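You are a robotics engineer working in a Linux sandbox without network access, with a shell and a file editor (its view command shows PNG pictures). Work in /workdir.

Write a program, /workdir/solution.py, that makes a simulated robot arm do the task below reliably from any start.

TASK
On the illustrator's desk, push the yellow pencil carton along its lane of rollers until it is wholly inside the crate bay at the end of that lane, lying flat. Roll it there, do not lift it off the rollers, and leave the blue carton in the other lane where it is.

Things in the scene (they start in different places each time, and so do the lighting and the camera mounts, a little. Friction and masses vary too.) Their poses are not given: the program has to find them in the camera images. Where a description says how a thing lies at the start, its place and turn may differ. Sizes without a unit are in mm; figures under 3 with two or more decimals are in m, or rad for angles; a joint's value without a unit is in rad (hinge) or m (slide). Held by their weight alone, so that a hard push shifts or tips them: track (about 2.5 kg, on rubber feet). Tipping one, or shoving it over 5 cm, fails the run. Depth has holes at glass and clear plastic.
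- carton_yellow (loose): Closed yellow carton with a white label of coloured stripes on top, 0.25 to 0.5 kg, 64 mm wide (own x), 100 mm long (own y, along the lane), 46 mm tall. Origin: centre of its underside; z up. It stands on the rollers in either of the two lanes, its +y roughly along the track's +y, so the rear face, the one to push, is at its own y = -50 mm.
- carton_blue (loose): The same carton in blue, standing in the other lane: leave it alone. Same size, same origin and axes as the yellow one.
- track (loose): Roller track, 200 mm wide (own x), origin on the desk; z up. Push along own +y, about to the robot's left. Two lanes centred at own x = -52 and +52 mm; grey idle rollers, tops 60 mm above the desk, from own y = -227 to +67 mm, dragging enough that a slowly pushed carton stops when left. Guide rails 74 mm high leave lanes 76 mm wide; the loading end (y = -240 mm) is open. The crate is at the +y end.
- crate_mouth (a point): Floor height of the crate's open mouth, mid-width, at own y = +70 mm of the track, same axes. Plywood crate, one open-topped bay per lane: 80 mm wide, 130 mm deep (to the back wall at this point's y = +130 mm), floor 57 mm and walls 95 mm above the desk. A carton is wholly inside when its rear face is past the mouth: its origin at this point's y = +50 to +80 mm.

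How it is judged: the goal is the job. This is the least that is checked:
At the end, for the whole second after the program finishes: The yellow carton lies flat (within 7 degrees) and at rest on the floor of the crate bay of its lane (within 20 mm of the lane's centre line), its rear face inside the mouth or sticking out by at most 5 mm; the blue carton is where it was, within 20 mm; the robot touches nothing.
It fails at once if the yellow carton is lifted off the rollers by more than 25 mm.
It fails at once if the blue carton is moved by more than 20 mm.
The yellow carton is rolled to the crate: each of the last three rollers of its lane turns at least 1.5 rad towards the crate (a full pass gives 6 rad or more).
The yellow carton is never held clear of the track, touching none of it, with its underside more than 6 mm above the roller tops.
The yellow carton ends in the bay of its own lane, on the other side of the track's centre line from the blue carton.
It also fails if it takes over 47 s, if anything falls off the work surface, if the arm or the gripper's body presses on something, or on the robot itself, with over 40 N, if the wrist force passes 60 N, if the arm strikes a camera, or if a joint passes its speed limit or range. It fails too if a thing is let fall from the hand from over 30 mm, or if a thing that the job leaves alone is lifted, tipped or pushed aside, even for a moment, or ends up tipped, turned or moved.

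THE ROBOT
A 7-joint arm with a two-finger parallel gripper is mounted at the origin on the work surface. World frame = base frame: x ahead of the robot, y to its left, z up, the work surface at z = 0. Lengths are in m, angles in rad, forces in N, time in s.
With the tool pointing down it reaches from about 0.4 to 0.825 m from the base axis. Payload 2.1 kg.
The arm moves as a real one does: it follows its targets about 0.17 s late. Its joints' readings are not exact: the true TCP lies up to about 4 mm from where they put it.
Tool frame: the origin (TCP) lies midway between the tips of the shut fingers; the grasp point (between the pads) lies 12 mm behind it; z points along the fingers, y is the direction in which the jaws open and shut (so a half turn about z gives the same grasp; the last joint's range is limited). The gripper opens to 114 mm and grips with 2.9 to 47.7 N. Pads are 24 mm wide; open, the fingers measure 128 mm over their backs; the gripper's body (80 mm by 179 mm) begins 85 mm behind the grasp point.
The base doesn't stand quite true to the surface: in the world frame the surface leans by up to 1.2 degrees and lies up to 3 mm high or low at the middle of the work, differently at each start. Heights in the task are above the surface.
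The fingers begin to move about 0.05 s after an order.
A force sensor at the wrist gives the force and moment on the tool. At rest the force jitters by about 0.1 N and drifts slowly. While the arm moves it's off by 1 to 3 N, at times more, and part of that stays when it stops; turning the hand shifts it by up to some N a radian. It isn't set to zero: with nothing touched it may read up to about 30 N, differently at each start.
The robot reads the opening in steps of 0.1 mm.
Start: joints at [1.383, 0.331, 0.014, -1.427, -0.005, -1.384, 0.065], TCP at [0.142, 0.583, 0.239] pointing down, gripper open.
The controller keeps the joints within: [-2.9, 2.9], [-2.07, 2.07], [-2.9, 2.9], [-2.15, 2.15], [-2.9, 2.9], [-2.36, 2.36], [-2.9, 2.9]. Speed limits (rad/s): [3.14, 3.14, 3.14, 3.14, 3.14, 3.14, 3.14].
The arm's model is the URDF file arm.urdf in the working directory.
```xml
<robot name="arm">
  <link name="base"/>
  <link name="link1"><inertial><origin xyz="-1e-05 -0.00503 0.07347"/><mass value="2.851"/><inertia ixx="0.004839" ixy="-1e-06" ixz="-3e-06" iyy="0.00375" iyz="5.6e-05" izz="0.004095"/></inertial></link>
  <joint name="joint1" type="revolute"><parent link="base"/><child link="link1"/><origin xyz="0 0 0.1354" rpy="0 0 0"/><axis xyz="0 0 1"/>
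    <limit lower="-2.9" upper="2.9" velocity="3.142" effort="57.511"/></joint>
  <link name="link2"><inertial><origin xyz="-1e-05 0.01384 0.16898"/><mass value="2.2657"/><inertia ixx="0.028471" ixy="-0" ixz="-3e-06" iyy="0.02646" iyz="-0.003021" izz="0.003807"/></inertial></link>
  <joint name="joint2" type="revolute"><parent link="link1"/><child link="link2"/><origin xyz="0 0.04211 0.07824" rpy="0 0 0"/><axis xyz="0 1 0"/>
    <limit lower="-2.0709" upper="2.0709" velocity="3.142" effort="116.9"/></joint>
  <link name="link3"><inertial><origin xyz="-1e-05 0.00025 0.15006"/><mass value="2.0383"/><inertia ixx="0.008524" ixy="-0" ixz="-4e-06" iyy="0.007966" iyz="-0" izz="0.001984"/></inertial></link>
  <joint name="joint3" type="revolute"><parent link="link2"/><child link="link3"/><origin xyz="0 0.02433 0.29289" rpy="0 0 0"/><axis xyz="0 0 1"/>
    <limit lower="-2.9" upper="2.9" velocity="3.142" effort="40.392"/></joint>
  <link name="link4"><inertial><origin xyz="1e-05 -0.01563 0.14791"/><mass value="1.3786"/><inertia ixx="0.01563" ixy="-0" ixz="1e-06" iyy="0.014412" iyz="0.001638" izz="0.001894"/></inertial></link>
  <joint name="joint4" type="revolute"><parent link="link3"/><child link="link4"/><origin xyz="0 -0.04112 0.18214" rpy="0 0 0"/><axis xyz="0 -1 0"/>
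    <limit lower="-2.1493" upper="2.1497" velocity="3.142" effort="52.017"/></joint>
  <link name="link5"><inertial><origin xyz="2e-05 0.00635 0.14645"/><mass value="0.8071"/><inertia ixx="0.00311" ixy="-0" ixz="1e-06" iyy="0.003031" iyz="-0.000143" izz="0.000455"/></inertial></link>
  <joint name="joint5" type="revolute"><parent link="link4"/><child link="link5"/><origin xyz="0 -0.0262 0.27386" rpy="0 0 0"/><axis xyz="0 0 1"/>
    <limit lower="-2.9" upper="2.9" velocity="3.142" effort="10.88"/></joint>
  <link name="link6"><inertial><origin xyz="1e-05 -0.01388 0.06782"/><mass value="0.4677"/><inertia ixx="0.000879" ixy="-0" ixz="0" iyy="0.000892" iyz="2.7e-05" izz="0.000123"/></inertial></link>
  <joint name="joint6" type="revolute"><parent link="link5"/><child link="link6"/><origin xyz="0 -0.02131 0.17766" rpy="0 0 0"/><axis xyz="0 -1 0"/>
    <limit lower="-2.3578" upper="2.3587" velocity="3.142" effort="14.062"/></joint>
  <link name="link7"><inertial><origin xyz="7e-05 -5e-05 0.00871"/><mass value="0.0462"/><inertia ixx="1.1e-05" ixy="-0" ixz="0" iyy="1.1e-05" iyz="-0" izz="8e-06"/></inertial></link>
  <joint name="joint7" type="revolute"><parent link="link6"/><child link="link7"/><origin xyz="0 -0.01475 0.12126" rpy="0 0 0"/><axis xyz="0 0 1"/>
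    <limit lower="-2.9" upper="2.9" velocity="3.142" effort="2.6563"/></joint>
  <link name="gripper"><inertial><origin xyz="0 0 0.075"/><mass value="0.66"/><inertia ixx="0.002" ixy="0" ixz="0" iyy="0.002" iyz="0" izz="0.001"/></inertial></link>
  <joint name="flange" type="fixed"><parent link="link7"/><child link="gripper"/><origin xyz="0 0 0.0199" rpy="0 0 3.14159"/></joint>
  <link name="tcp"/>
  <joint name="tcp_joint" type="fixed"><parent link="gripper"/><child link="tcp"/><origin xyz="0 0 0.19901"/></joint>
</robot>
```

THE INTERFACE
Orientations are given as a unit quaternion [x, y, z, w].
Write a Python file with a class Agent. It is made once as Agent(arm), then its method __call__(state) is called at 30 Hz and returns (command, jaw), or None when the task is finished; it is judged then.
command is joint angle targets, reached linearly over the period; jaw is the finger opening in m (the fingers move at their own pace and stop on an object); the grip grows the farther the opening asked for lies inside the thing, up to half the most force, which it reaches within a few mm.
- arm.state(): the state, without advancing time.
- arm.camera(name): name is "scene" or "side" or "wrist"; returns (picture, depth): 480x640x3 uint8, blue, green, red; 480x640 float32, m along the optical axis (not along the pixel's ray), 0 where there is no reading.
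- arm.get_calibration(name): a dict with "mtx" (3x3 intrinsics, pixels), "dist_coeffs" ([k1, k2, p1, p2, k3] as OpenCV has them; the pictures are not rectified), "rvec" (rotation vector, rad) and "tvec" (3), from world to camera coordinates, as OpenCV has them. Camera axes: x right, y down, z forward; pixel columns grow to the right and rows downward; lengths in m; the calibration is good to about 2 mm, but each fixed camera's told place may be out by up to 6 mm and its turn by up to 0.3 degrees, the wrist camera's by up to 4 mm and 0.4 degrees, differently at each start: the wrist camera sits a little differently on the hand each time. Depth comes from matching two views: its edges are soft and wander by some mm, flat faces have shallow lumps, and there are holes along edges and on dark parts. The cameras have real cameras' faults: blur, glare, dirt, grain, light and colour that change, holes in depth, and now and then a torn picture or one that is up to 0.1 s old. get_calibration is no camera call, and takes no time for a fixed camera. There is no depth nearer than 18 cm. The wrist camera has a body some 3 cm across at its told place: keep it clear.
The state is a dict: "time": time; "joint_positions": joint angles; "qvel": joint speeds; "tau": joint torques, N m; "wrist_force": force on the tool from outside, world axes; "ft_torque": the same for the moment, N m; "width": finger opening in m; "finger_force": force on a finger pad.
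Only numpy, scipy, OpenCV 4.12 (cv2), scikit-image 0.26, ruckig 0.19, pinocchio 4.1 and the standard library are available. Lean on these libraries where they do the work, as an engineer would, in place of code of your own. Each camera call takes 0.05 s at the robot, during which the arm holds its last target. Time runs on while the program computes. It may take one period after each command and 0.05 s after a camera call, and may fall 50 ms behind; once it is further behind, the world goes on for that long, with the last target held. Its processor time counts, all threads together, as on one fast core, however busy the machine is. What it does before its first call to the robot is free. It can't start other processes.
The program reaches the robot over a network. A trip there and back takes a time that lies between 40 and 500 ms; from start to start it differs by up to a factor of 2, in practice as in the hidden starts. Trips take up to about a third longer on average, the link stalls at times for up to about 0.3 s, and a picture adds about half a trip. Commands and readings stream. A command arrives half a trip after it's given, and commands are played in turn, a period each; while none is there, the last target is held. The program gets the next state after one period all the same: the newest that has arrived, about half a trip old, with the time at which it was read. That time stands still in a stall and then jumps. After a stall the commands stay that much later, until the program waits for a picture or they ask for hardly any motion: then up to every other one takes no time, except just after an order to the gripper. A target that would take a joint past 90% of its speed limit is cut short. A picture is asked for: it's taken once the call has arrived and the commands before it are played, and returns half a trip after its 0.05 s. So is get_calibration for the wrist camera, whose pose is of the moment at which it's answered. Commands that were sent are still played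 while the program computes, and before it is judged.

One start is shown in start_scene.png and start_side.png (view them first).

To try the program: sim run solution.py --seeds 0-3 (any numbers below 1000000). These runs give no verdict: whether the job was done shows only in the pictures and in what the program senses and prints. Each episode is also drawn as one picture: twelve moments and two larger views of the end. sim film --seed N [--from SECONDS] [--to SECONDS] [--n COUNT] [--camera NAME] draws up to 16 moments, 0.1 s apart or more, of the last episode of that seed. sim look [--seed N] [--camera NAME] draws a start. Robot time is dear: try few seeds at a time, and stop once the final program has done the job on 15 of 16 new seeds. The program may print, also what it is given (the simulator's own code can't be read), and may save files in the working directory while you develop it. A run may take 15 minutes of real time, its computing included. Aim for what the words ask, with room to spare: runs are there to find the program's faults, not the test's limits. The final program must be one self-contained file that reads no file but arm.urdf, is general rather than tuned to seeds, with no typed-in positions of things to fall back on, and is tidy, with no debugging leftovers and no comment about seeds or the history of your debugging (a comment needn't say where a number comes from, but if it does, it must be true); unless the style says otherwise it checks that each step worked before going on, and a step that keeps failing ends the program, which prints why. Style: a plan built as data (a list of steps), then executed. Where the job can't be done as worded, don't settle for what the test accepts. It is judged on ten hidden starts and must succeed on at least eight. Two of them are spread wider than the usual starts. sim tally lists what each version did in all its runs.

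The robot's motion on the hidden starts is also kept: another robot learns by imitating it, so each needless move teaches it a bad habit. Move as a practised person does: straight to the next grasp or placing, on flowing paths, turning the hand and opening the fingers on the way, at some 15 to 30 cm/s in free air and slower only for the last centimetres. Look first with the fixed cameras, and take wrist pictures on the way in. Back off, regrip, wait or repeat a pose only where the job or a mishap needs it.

View /workdir/start_scene.png

View /workdir/start_side.png

```bash
cd /workdir; ls -la; sim --help; cat arm.urdf | head -50; nproc
```

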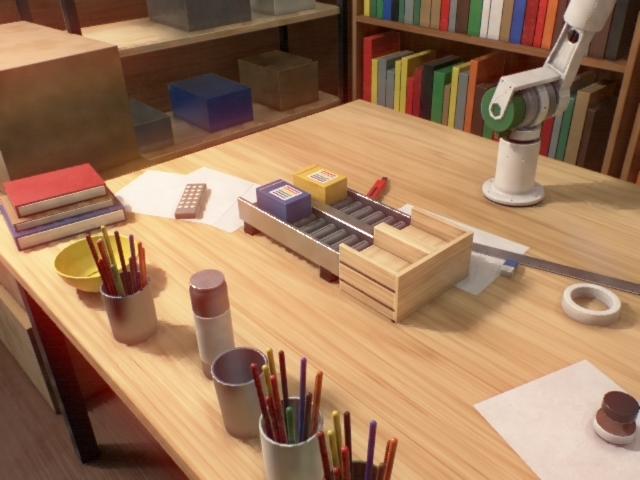

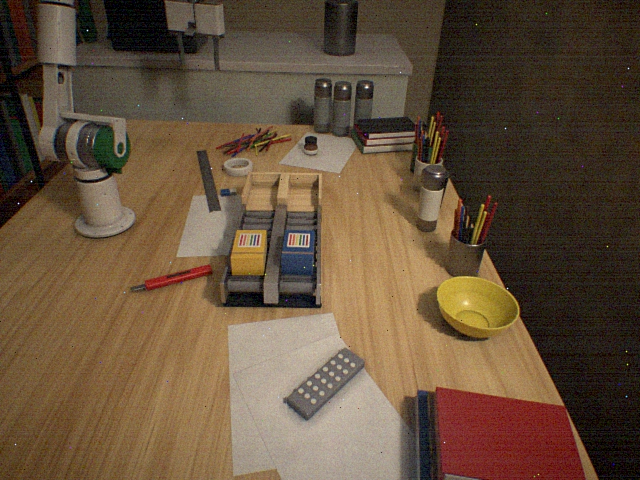

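```text
total 1008
drwxr-xr-x  3 agent agent   4096 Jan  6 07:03 .
drwxr-xr-x 23 root  root    4096 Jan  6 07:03 ..
-rw-r--r--  1 agent agent   3466 Jan  1  1970 arm.urdf
drwxr-xr-x  2 agent agent   4096 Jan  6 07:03 pics
-rw-r--r--  1 agent agent 412693 Jan  1  1970 start_scene.png
-rw-r--r--  1 agent agent 598407 Jan  1  1970 start_side.png
usage: sim [-h] {run,look,film,tally} ...

positional arguments:
  {run,look,film,tally}

options:
  -h, --help            show this help message and exit
<robot name="arm">
  <link name="base"/>
  <link name="link1"><inertial><origin xyz="-1e-05 -0.00503 0.07347"/><mass value="2.851"/><inertia ixx="0.004839" ixy="-1e-06" ixz="-3e-06" iyy="0.00375" iyz="5.6e-05" izz="0.004095"/></inertial></link>
  <joint name="joint1" type="revolute"><parent link="base"/><child link="link1"/><origin xyz="0 0 0.1354" rpy="0 0 0"/><axis xyz="0 0 1"/>
    <limit lower="-2.9" upper="2.9" velocity="3.142" effort="57.511"/></joint>
  <link name="link2"><inertial><origin xyz="-1e-05 0.01384 0.16898"/><mass value="2.2657"/><inertia ixx="0.028471" ixy="-0" ixz="-3e-06" iyy="0.02646" iyz="-0.003021" izz="0.003807"/></inertial></link>
  <joint name="joint2" type="revolute"><parent link="link1"/><child link="link2"/><origin xyz="0 0.04211 0.07824" rpy="0 0 0"/><axis xyz="0 1 0"/>
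    <limit lower="-2.0709" upper="2.0709" velocity="3.142" effort="116.9"/></joint>
  <link name="link3"><inertial><origin xyz="-1e-05 0.00025 0.15006"/><mass value="2.0383"/><inertia ixx="0.008524" ixy="-0" ixz="-4e-06" iyy="0.007966" iyz="-0" izz="0.001984"/></inertial></link>
  <joint name="joint3" type="revolute"><parent link="link2"/><child link="link3"/><origin xyz="0 0.02433 0.29289" rpy="0 0 0"/><axis xyz="0 0 1"/>
    <limit lower="-2.9" upper="2.9" velocity="3.142" effort="40.392"/></joint>
  <link name="link4"><inertial><origin xyz="1e-05 -0.01563 0.14791"/><mass value="1.3786"/><inertia ixx="0.01563" ixy="-0" ixz="1e-06" iyy="0.014412" iyz="0.001638" izz="0.001894"/></inertial></link>
  <joint name="joint4" type="revolute"><parent link="link3"/><child link="link4"/><origin xyz="0 -0.04112 0.18214" rpy="0 0 0"/><axis xyz="0 -1 0"/>
    <limit lower="-2.1493" upper="2.1497" velocity="3.142" effort="52.017"/></joint>
  <link name="link5"><inertial><origin xyz="2e-05 0.00635 0.14645"/><mass value="0.8071"/><inertia ixx="0.00311" ixy="-0" ixz="1e-06" iyy="0.003031" iyz="-0.000143" izz="0.000455"/></inertial></link>
  <joint name="joint5" type="revolute"><parent link="link4"/><child link="link5"/><origin xyz="0 -0.0262 0.27386" rpy="0 0 0"/><axis xyz="0 0 1"/>
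    <limit lower="-2.9" upper="2.9" velocity="3.142" effort="10.88"/></joint>
  <link name="link6"><inertial><origin xyz="1e-05 -0.01388 0.06782"/><mass value="0.4677"/><inertia ixx="0.000879" ixy="-0" ixz="0" iyy="0.000892" iyz="2.7e-05" izz="0.000123"/></inertial></link>
  <joint name="joint6" type="revolute"><parent link="link5"/><child link="link6"/><origin xyz="0 -0.02131 0.17766" rpy="0 0 0"/><axis xyz="0 -1 0"/>
    <limit lower="-2.3578" upper="2.3587" velocity="3.142" effort="14.062"/></joint>
  <link name="link7"><inertial><origin xyz="7e-05 -5e-05 0.00871"/><mass value="0.0462"/><inertia ixx="1.1e-05" ixy="-0" ixz="0" iyy="1.1e-05" iyz="-0" izz="8e-06"/></inertial></link>
  <joint name="joint7" type="revolute"><parent link="link6"/><child link="link7"/><origin xyz="0 -0.01475 0.12126" rpy="0 0 0"/><axis xyz="0 0 1"/>
    <limit lower="-2.9" upper="2.9" velocity="3.142" effort="2.6563"/></joint>
  <link name="gripper"><inertial><origin xyz="0 0 0.075"/><mass value="0.66"/><inertia ixx="0.002" ixy="0" ixz="0" iyy="0.002" iyz="0" izz="0.001"/></inertial></link>
  <joint name="flange" type="fixed"><parent link="link7"/><child link="gripper"/><origin xyz="0 0 0.0199" rpy="0 0 3.14159"/></joint>
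  <link name="tcp"/>
  <joint name="tcp_joint" type="fixed"><parent link="gripper"/><child link="tcp"/><origin xyz="0 0 0.19901"/></joint>
</robot>4
```

```bash
cd /workdir; sim run --help; sim look --help; sim film --help; ls pics; mkdir -p data
cat > grab.py <<'E'
import numpy as np, pickle, time, os
class Agent:
    def __init__(s, arm):
        s.arm=arm; s.n=0
    def __call__(s, st):
        d={'st':st}
        for c in ['scene','side','wrist']:
            d[c]=s.arm.camera(c); d[c+'_cal']=s.arm.get_calibration(c)
            print(c, s.arm.state()['time'])
        print(st)
        k=len(os.listdir('data'))
        pickle.dump(d,open('data/g_%d_%d.pkl'%(time.time()*1000%1e8,os.getpid()),'wb'))
        return None
E
sim run grab.py --seeds 0-5; ls data pics
```

```text
usage: sim run [-h] [--seeds SEEDS] [--film] program

positional arguments:
  program

options:
  -h, --help     show this help message and exit
  --seeds SEEDS
  --film
usage: sim look [-h] [--seed SEED] [--camera CAMERA]

options:
  -h, --help       show this help message and exit
  --seed SEED
  --camera CAMERA
usage: sim film [-h] [--seed SEED] [--from START] [--to STOP] [--n N]
                [--camera CAMERA]

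options:
  -h, --help       show this help message and exit
  --seed SEED
  --from START
  --to STOP
  --n N
  --camera CAMERA
seed 0: ran (1.91 s)
  peaks (forces smoothed over 0.04 s; joint_speed as a share of its limit): {'wrist_N': 0.01, 'joint_speed': 0.0}
  printed:
    scene 0.1333
    side 0.3083
    wrist 0.5667
    {'time': 0.0, 'joint_positions': array([ 1.38272578e+00,  3.30602685e-01,  1.72653905e-02, -1.42729788e+00,
           -1.69138520e-04, -1.38031234e+00,  6.55714766e-02]), 'qvel': array([-0.00310184, -0.00153904, -0.00245128,  0.00024905,  0.00237294,
            0.00465327,  0.00057064]), 'tau': array([-8.41804775e-02, -2.43283640e+01, -9.17052334e-01,  1.24814128e+01,
           -3.72323766e-01, -1.89208740e-02,  5.21269618e-02]), 'wrist_force': array([  5.4731752 ,  10.6882066 , -17.91351104]), 'ft_torque': array([ 0.27060066, -0.34389072, -0.12458128]), 'finger_force': 0.0, 'width': 0.11357800000000001}
seed 1: ran (1.77 s)
  peaks (forces smoothed over 0.04 s; joint_speed as a share of its limit): {'wrist_N': 0.25, 'joint_speed': 0.01}
  printed:
    scene 0.1167
    side 0.25
    wrist 0.45
    {'time': 0.0, 'joint_positions': array([ 1.38472293,  0.3306135 ,  0.01738707, -1.42730717, -0.00446372,
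           -1.38067555,  0.06703152]), 'qvel': array([-0.01020521, -0.00038945, -0.00281448,  0.0032244 , -0.00095764,
            0.00101225,  0.00243625]), 'tau': array([ -0.3981366 , -23.89704555,  -1.08453946,  12.60551598,
            -0.51700162,   0.02736034,   0.06416992]), 'wrist_force': array([  1.63827618, -10.06905291,  -4.61599455]), 'ft_torque': array([-0.11394473,  0.02178122, -0.10564077]), 'finger_force': 0.0, 'width': 0.11357800000000001}
seed 2: ran (1.83 s)
  peaks (forces smoothed over 0.04 s; joint_speed as a share of its limit): {'wrist_N': 0.1, 'joint_speed': 0.0}
  printed:
    scene 0.125
    side 0.275
    wrist 0.5
    {'time': 0.0, 'joint_positions': array([ 1.3815951 ,  0.33478078,  0.01737577, -1.42729997, -0.00451181,
           -1.38025051,  0.06600601]), 'qvel': array([ 0.00505016,  0.00142834,  0.00157315, -0.00132959,  0.00112585,
            0.00114269, -0.00127138]), 'tau': array([ 2.63522780e-02, -1.95812410e+01, -8.80732300e-01,  1.24410645e+01,
           -5.42397243e-01, -2.79102598e-02,  6.88253928e-03]), 'wrist_force': array([ -0.40770635,  -3.93586549, -15.34086894]), 'ft_torque': array([ 0.11129964,  0.22399816, -0.06183573]), 'finger_force': 0.0, 'width': 0.11357800000000001}
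seed 3: ran (1.86 s)
  peaks (forces smoothed over 0.04 s; joint_speed as a share of its limit): {'wrist_N': 0.67, 'joint_speed': 0.01}
  printed:
    scene 0.125
    side 0.2917
    wrist 0.525
    {'time': 0.0, 'joint_positions': array([ 1.38134577e+00,  3.34720032e-01,  1.69448923e-02, -1.43144984e+00,
           -5.40917010e-05, -1.38029802e+00,  6.27052203e-02]), 'qvel': array([-0.00749487,  0.0084823 , -0.00703232, -0.00574145, -0.00579874,
            0.00690174,  0.00425528]), 'tau': array([ 5.57871356e-01, -1.94202564e+01, -5.50843157e-01,  9.99667742e+00,
           -3.15330008e-01,  6.66765335e-03,  8.37391931e-02]), 'wrist_force': array([ 5.00831015, -0.08974133,  0.33176201]), 'ft_torque': array([-0.00120988, -0.06889684, -0.04284827]), 'finger_force': 0.0, 'width': 0.11357800000000001}
seed 4: ran (1.77 s)
  peaks (forces smoothed over 0.04 s; joint_speed as a share of its limit): {'wrist_N': 0.23, 'joint_speed': 0.01}
  printed:
    scene 0.1083
    side 0.25
    wrist 0.4417
    {'time': 0.0, 'joint_positions': array([ 1.38432494e+00,  3.34764201e-01,  1.74371405e-02, -1.42729673e+00,
           -1.34833441e-04, -1.38035258e+00,  6.63009408e-02]), 'qvel': array([ 0.00046542, -0.00060792, -0.0006799 ,  0.00106626, -0.00206521,
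            0.00203347, -0.00237473]), 'tau': array([-3.35176559e-01, -1.92050608e+01, -1.01987342e+00,  1.25204110e+01,
           -4.15208379e-01,  7.99175798e-02, -8.01271841e-03]), 'wrist_force': array([-12.38562037,  -0.97259116,  -3.78285938]), 'ft_torque': array([ 0.02042432,  0.38580593, -0.12461386]), 'finger_force': 0.0, 'width': 0.11357800000000001}
seed 5: ran (1.84 s)
  peaks (forces smoothed over 0.04 s; joint_speed as a share of its limit): {'wrist_N': 0.01, 'joint_speed': 0.0}
  printed:
    scene 0.125
    side 0.275
    wrist 0.5083
    {'time': 0.0, 'joint_positions': array([ 1.38307347e+00,  3.30602709e-01,  1.73923588e-02, -1.42730962e+00,
           -1.13227968e-04, -1.38028227e+00,  6.59002255e-02]), 'qvel': array([-0.00182292, -0.00283167,  0.00103766,  0.00071943,  0.00145914,
           -0.00399752, -0.00176794]), 'tau': array([ -0.04963157, -24.53479916,  -0.88350637,  12.38052873,
            -0.41923837,  -0.03927941,   0.09066478]), 'wrist_force': array([  2.51601444, -12.59701154,  -2.43771707]), 'ft_torque': array([-0.73612681, -0.24544195,  0.52467852]), 'finger_force': 0.0, 'width': 0.11357800000000001}
6 run
data:
g_19060237_928.pkl
g_19060400_926.pkl
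g_19060776_930.pkl
g_19061798_931.pkl
g_19078013_1557.pkl
g_19078418_1560.pkl

pics:
```

```bash
cd /workdir; cat > v.py <<'E'
import pickle,glob,cv2,numpy as np
np.set_printoptions(precision=4,suppress=True)
fs=sorted(glob.glob('data/g_*.pkl'))
rows=[]
for f in fs:
    d=pickle.load(open(f,'rb'))
    print(f,d['st']['wrist_force'])
    rows.append(np.hstack([d[c][0] for c in ['scene','side','wrist']]))
    for c in ['scene','side','wrist']:
        k=d[c+'_cal'];R=cv2.Rodrigues(np.array(k['rvec']))[0]
        print(c,-R.T@np.array(k['tvec']).ravel(),R[2],np.array(k['mtx'])[[0,1,0,1],[0,1,2,2]],np.array(k['dist_coeffs']))
cv2.imwrite('a.png',np.vstack(rows[:3]));cv2.imwrite('b.png',np.vstack(rows[3:]))
rows=[]
for f in fs[:3]:
    d=pickle.load(open(f,'rb'))
    rows.append(np.hstack([cv2.applyColorMap(np.clip(d[c][1]/1.8*255,0,255).astype('u1'),cv2.COLORMAP_TURBO) for c in ['scene','side','wrist']]))
cv2.imwrite('c.png',np.vstack(rows))
E
python v.py; ls pics
```

View /workdir/a.png

View /workdir/b.png

View /workdir/c.png

```text
data/g_19060237_928.pkl [  1.6383 -10.0691  -4.616 ]
scene [1.141  0.6296 0.6211] [-0.5646 -0.6262 -0.5377] [604.5 604.5 332.2 239. ] [0.0327 0.     0.     0.     0.    ]
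side [ 0.5506 -1.0196  0.6666] [ 0.0037  0.8502 -0.5265] [473.9 473.9 315.3 216.3] [ 0.16 -0.22  0.    0.    0.  ]
wrist [0.1638 0.6591 0.4172] [-0.0612 -0.2529 -0.9655] [460.33 460.23 321.54 236.64] [ 0.007  -0.0472 -0.0008  0.0008  0.0321]
data/g_19060400_926.pkl [  5.4732  10.6882 -17.9135]
scene [1.1281 0.6428 0.6804] [-0.5371 -0.626  -0.5654] [604.5 604.5 332.2 239. ] [0.0327 0.     0.     0.     0.    ]
side [ 0.5402 -1.0418  0.6429] [ 0.0135  0.8636 -0.5039] [473.9 473.9 315.3 216.3] [ 0.16 -0.22  0.    0.    0.  ]
wrist [0.1644 0.659  0.4171] [-0.0655 -0.2517 -0.9656] [460.33 460.23 321.54 236.64] [ 0.007  -0.0472 -0.0008  0.0008  0.0321]
data/g_19060776_930.pkl [ 5.0083 -0.0897  0.3318]
scene [1.1332 0.6373 0.6706] [-0.5284 -0.6329 -0.5659] [604.5 604.5 332.2 239. ] [0.0327 0.     0.     0.     0.    ]
side [ 0.5067 -1.0145  0.6433] [ 0.0308  0.8572 -0.514 ] [473.9 473.9 315.3 216.3] [ 0.16 -0.22  0.    0.    0.  ]
wrist [0.1653 0.6585 0.412 ] [-0.0664 -0.2599 -0.9633] [460.33 460.23 321.54 236.64] [ 0.007  -0.0472 -0.0008  0.0008  0.0321]
data/g_19061798_931.pkl [ -0.4077  -3.9359 -15.3409]
scene [1.1448 0.6474 0.6672] [-0.5327 -0.6368 -0.5575] [604.5 604.5 332.2 239. ] [0.0327 0.     0.     0.     0.    ]
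side [ 0.5334 -1.0258  0.6732] [ 0.0276  0.8445 -0.5348] [473.9 473.9 315.3 216.3] [ 0.16 -0.22  0.    0.    0.  ]
wrist [0.166  0.6595 0.4145] [-0.0624 -0.2563 -0.9646] [460.33 460.23 321.54 236.64] [ 0.007  -0.0472 -0.0008  0.0008  0.0321]
data/g_19078013_1557.pkl [-12.3856  -0.9726  -3.7829]
scene [1.1516 0.6685 0.6502] [-0.5641 -0.6344 -0.5285] [604.5 604.5 332.2 239. ] [0.0327 0.     0.     0.     0.    ]
side [ 0.5632 -1.045   0.6865] [-0.0306  0.8499 -0.526 ] [473.9 473.9 315.3 216.3] [ 0.16 -0.22  0.    0.    0.  ]
wrist [0.1633 0.6601 0.4142] [-0.066  -0.2558 -0.9645] [460.33 460.23 321.54 236.64] [ 0.007  -0.0472 -0.0008  0.0008  0.0321]
data/g_19078418_1560.pkl [  2.516  -12.597   -2.4377]
scene [1.1344 0.6268 0.6666] [-0.5338 -0.6372 -0.5559] [604.5 604.5 332.2 239. ] [0.0327 0.     0.     0.     0.    ]
side [ 0.5228 -1.035   0.6533] [ 0.0181  0.867  -0.4979] [473.9 473.9 315.3 216.3] [ 0.16 -0.22  0.    0.    0.  ]
wrist [0.1641 0.659  0.4171] [-0.0656 -0.2517 -0.9656] [460.33 460.23 321.54 236.64] [ 0.007  -0.0472 -0.0008  0.0008  0.0321]
```

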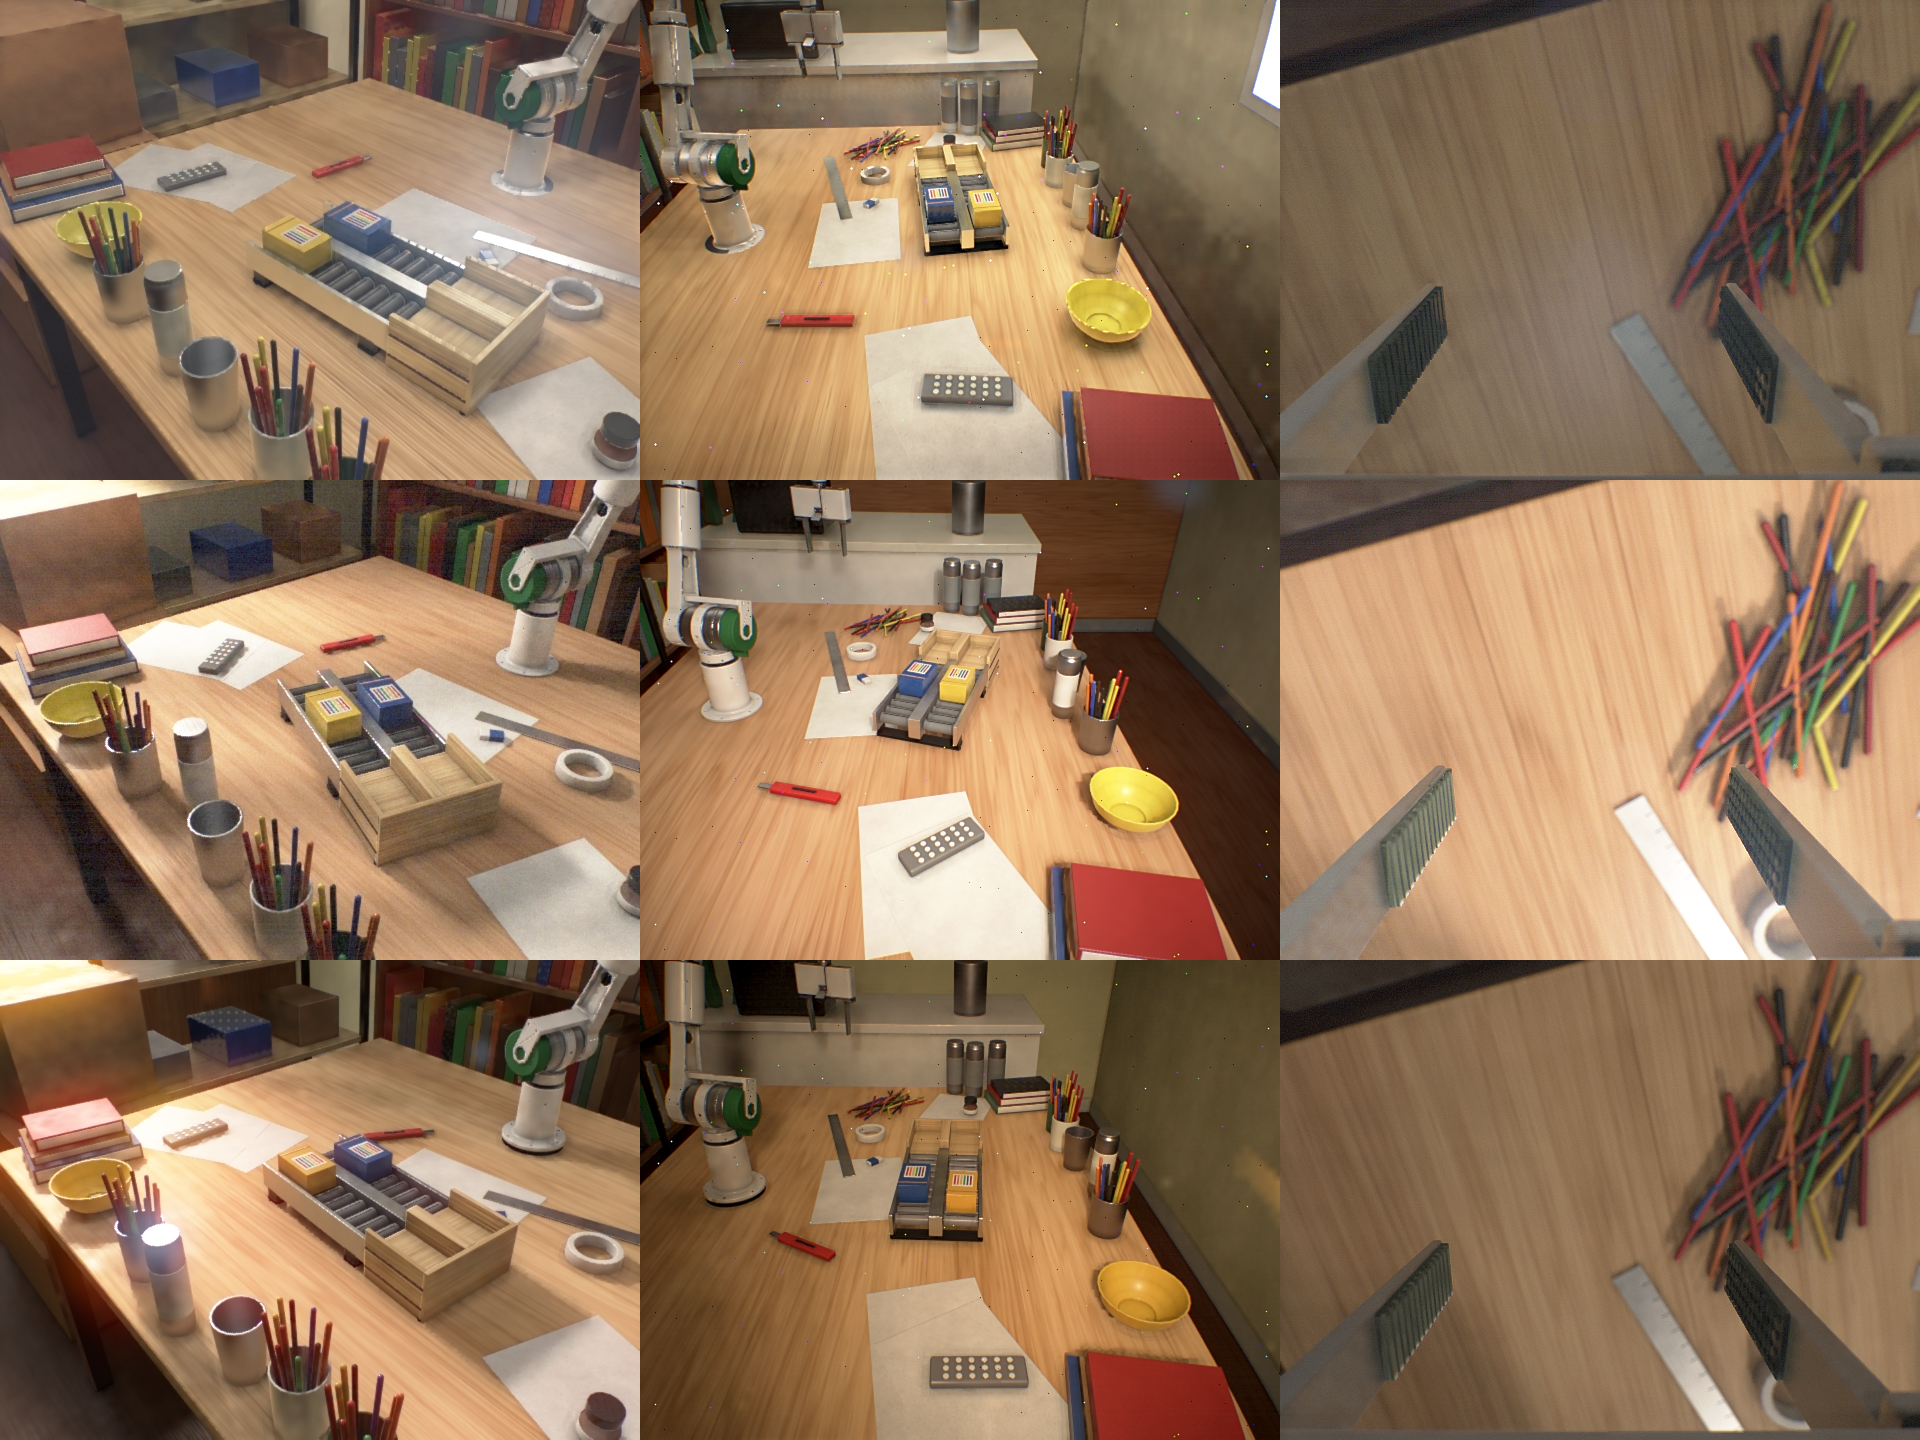

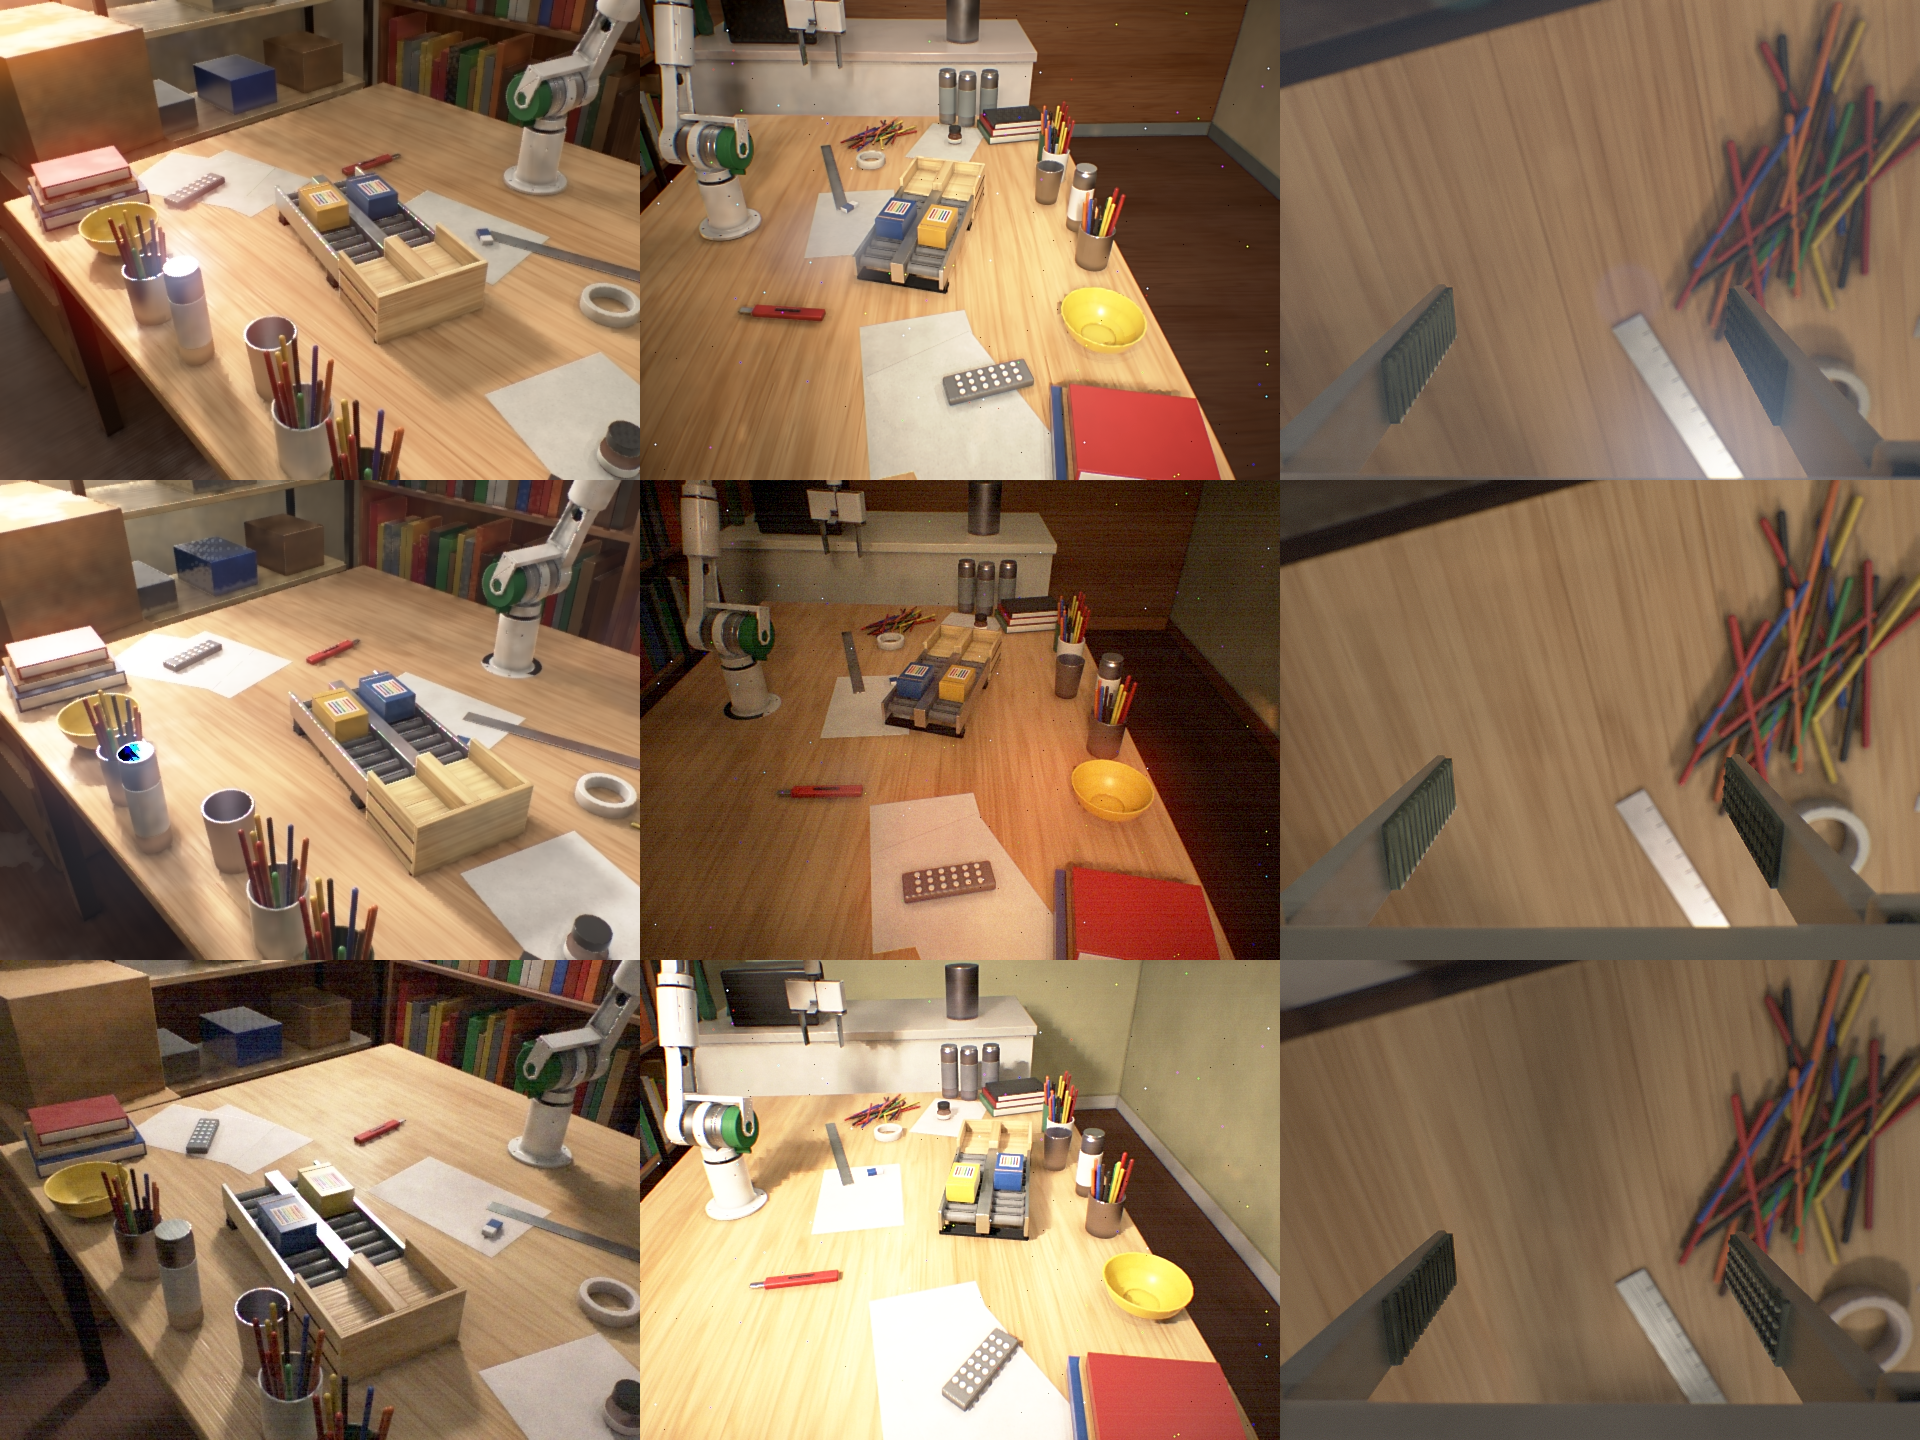

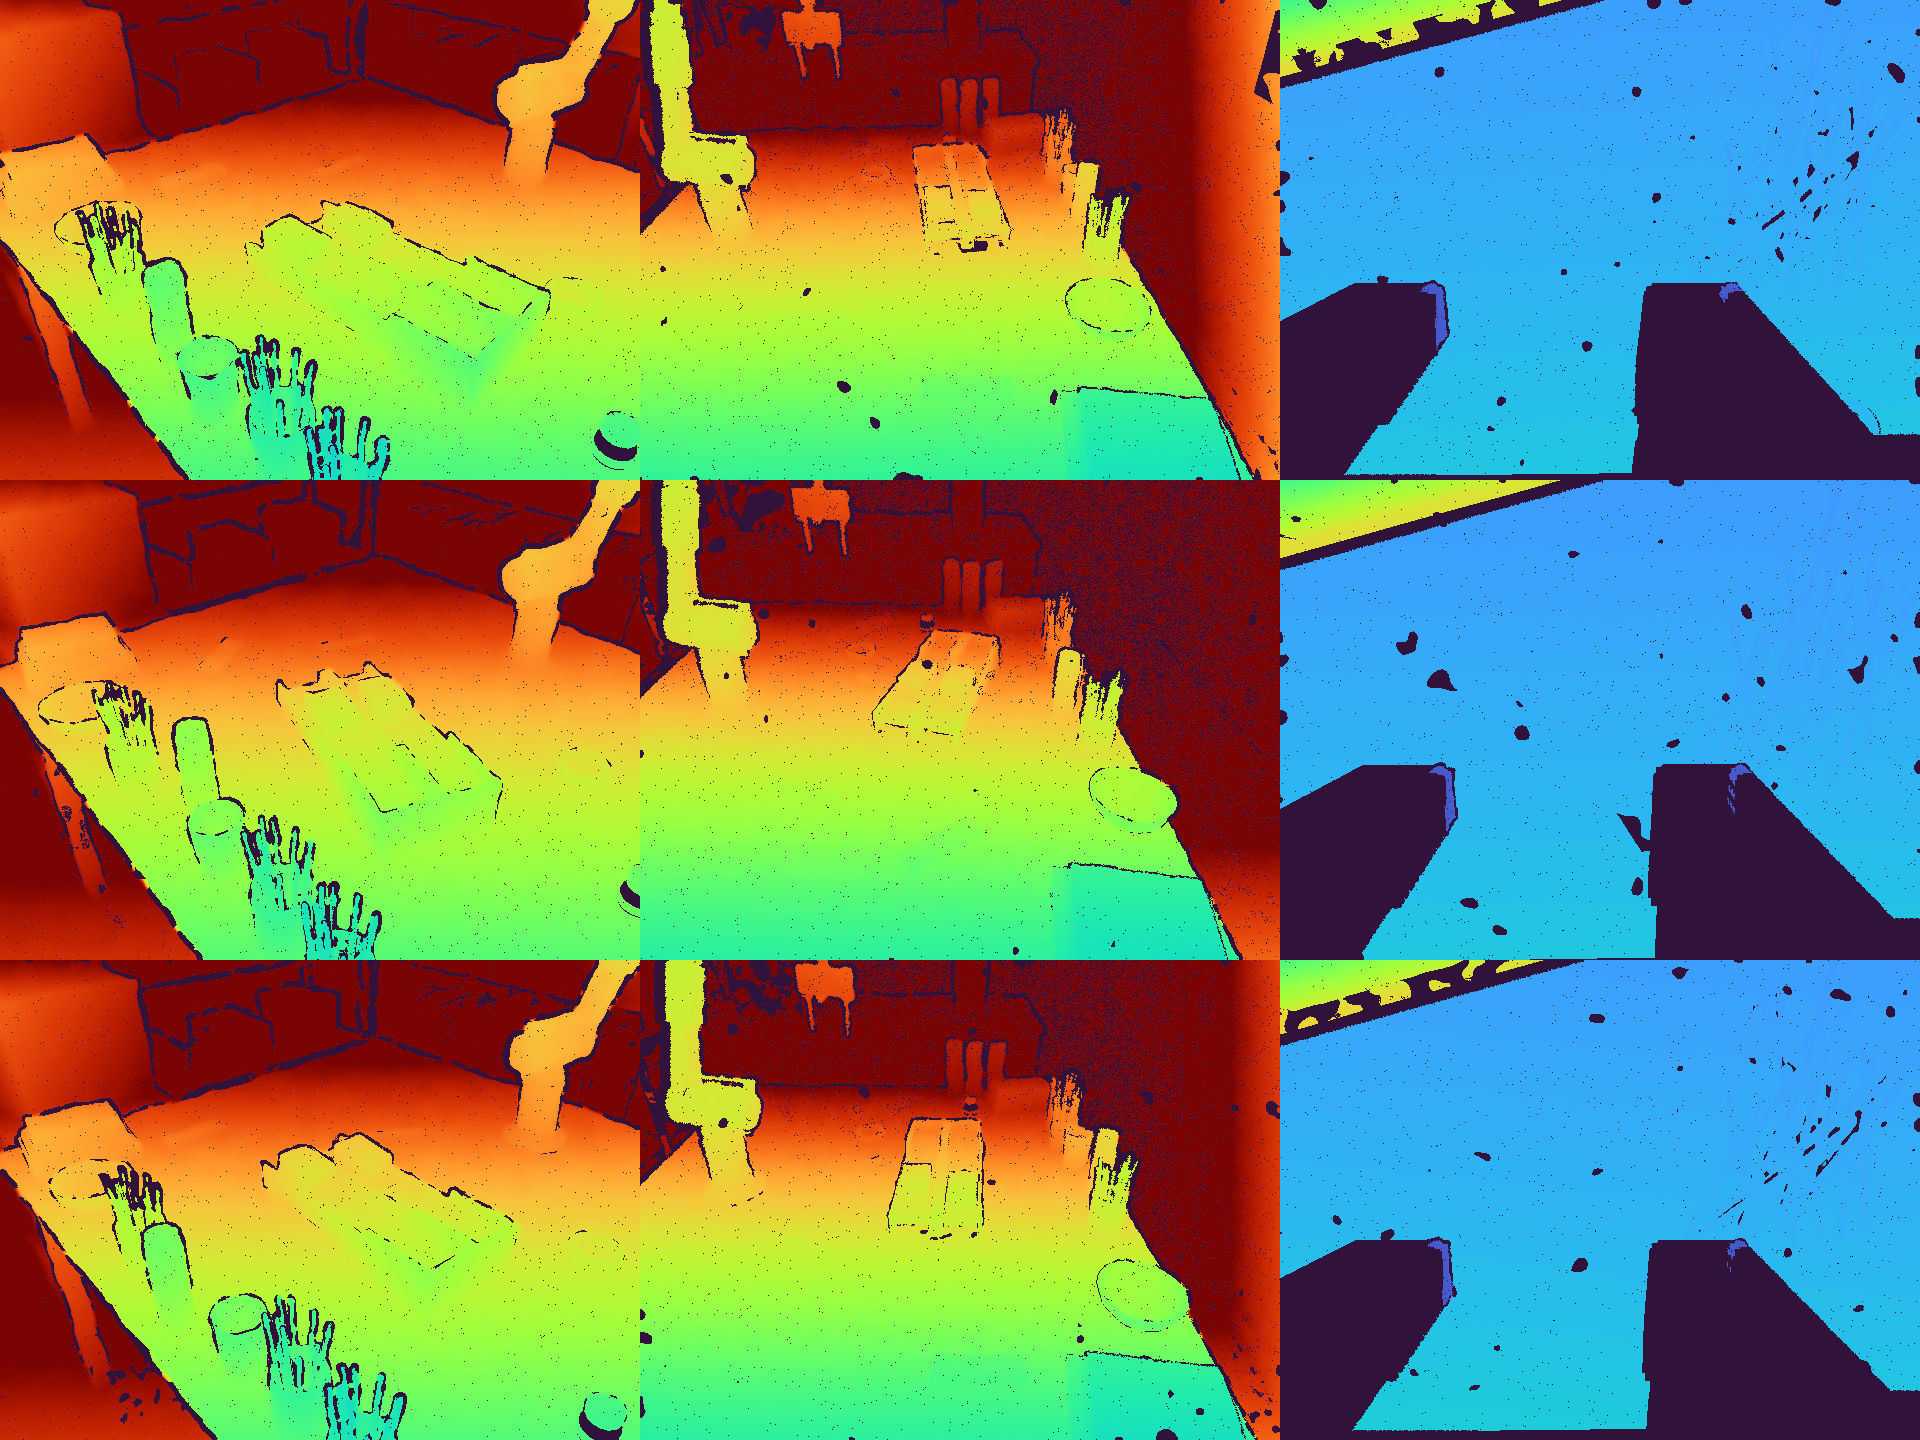

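```bash
cd /workdir; cat > hm.py <<'E'
import pickle,glob,cv2,numpy as np
np.set_printoptions(precision=4,suppress=True)
def cloud(img,dep,k):
    v,u=np.nonzero(dep>0)
    n=cv2.undistortPoints(np.stack([u,v],1).astype('f4')[:,None],np.array(k['mtx']),np.array(k['dist_coeffs']))[:,0]
    z=dep[v,u];P=np.c_[n*z[:,None],z]
    R=cv2.Rodrigues(np.array(k['rvec']))[0]
    return (P-np.ravel(k['tvec']))@R,img[v,u]
def plane(P):
    Q=P[(abs(P[:,2])<.02)&(P[:,0]>.2)&(P[:,0]<.9)&(abs(P[:,1])<.5)]
    A=np.c_[Q[:,0]-.55,Q[:,1],np.ones(len(Q))];m=np.ones(len(Q),bool)
    for t in [.01,.006,.004,.003]:
        c=np.linalg.lstsq(A[m],Q[m,2],rcond=None)[0];r=Q[:,2]-A@c;m=abs(r)<t
    return c,r[m].std()
if __name__=='__main__':
  rows=[]
  for f in sorted(glob.glob('data/g_*.pkl')):
    d=pickle.load(open(f,'rb'));row=[]
    for c in ['scene','side']:
        P,C=cloud(*d[c],d[c+'_cal']);pl,s=plane(P);print(c,pl,s)
        h=P[:,2]-np.c_[P[:,0]-.55,P[:,1],np.ones(len(P))]@pl
        o=np.argsort(h);P=P[o];h=h[o];C=C[o]
        u=((P[:,1]+.35)/.0015).astype(int);v=((P[:,0]-.3)/.0015).astype(int)
        m=(u>=0)&(u<480)&(v>=0)&(v<380)&(h<.25)
        H=np.zeros((380,480,3),'u1');I=H.copy()
        H[v[m],u[m]]=cv2.applyColorMap(np.clip(h[m]/.12*255,0,255).astype('u1')[:,None],cv2.COLORMAP_TURBO)[:,0];I[v[m],u[m]]=C[m]
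        row+=[H,I]
    rows.append(np.hstack(row))
  cv2.imwrite('a.png',np.vstack(rows[:3]));cv2.imwrite('b.png',np.vstack(rows[3:]))
E
python hm.py
```

View /workdir/a.png

```text
scene [-0.0168  0.0025 -0.007 ] 0.0014590960465979553
side [-0.0198 -0.001  -0.0021] 0.0014708753495959184
scene [-0.006   0.0153  0.0093] 0.0014535026122794398
side [-0.0062  0.0137  0.006 ] 0.0014739253513337798
scene [ 0.0193  0.0054 -0.0021] 0.0014566312114622356
side [ 0.02    0.0012 -0.0074] 0.0014626222627370843
scene [ 0.0015  0.019  -0.006 ] 0.001482909730580074
side [0.007 0.016 0.   ] 0.0014938109285013478
scene [-0.0167 -0.0015  0.0058] 0.001435831853988732
side [-0.0144 -0.0007  0.0035] 0.0014765905830197727
scene [-0.0036  0.0155  0.0028] 0.0014593438152439603
side [-0.0004  0.0204  0.0013] 0.0014844558504512285
```

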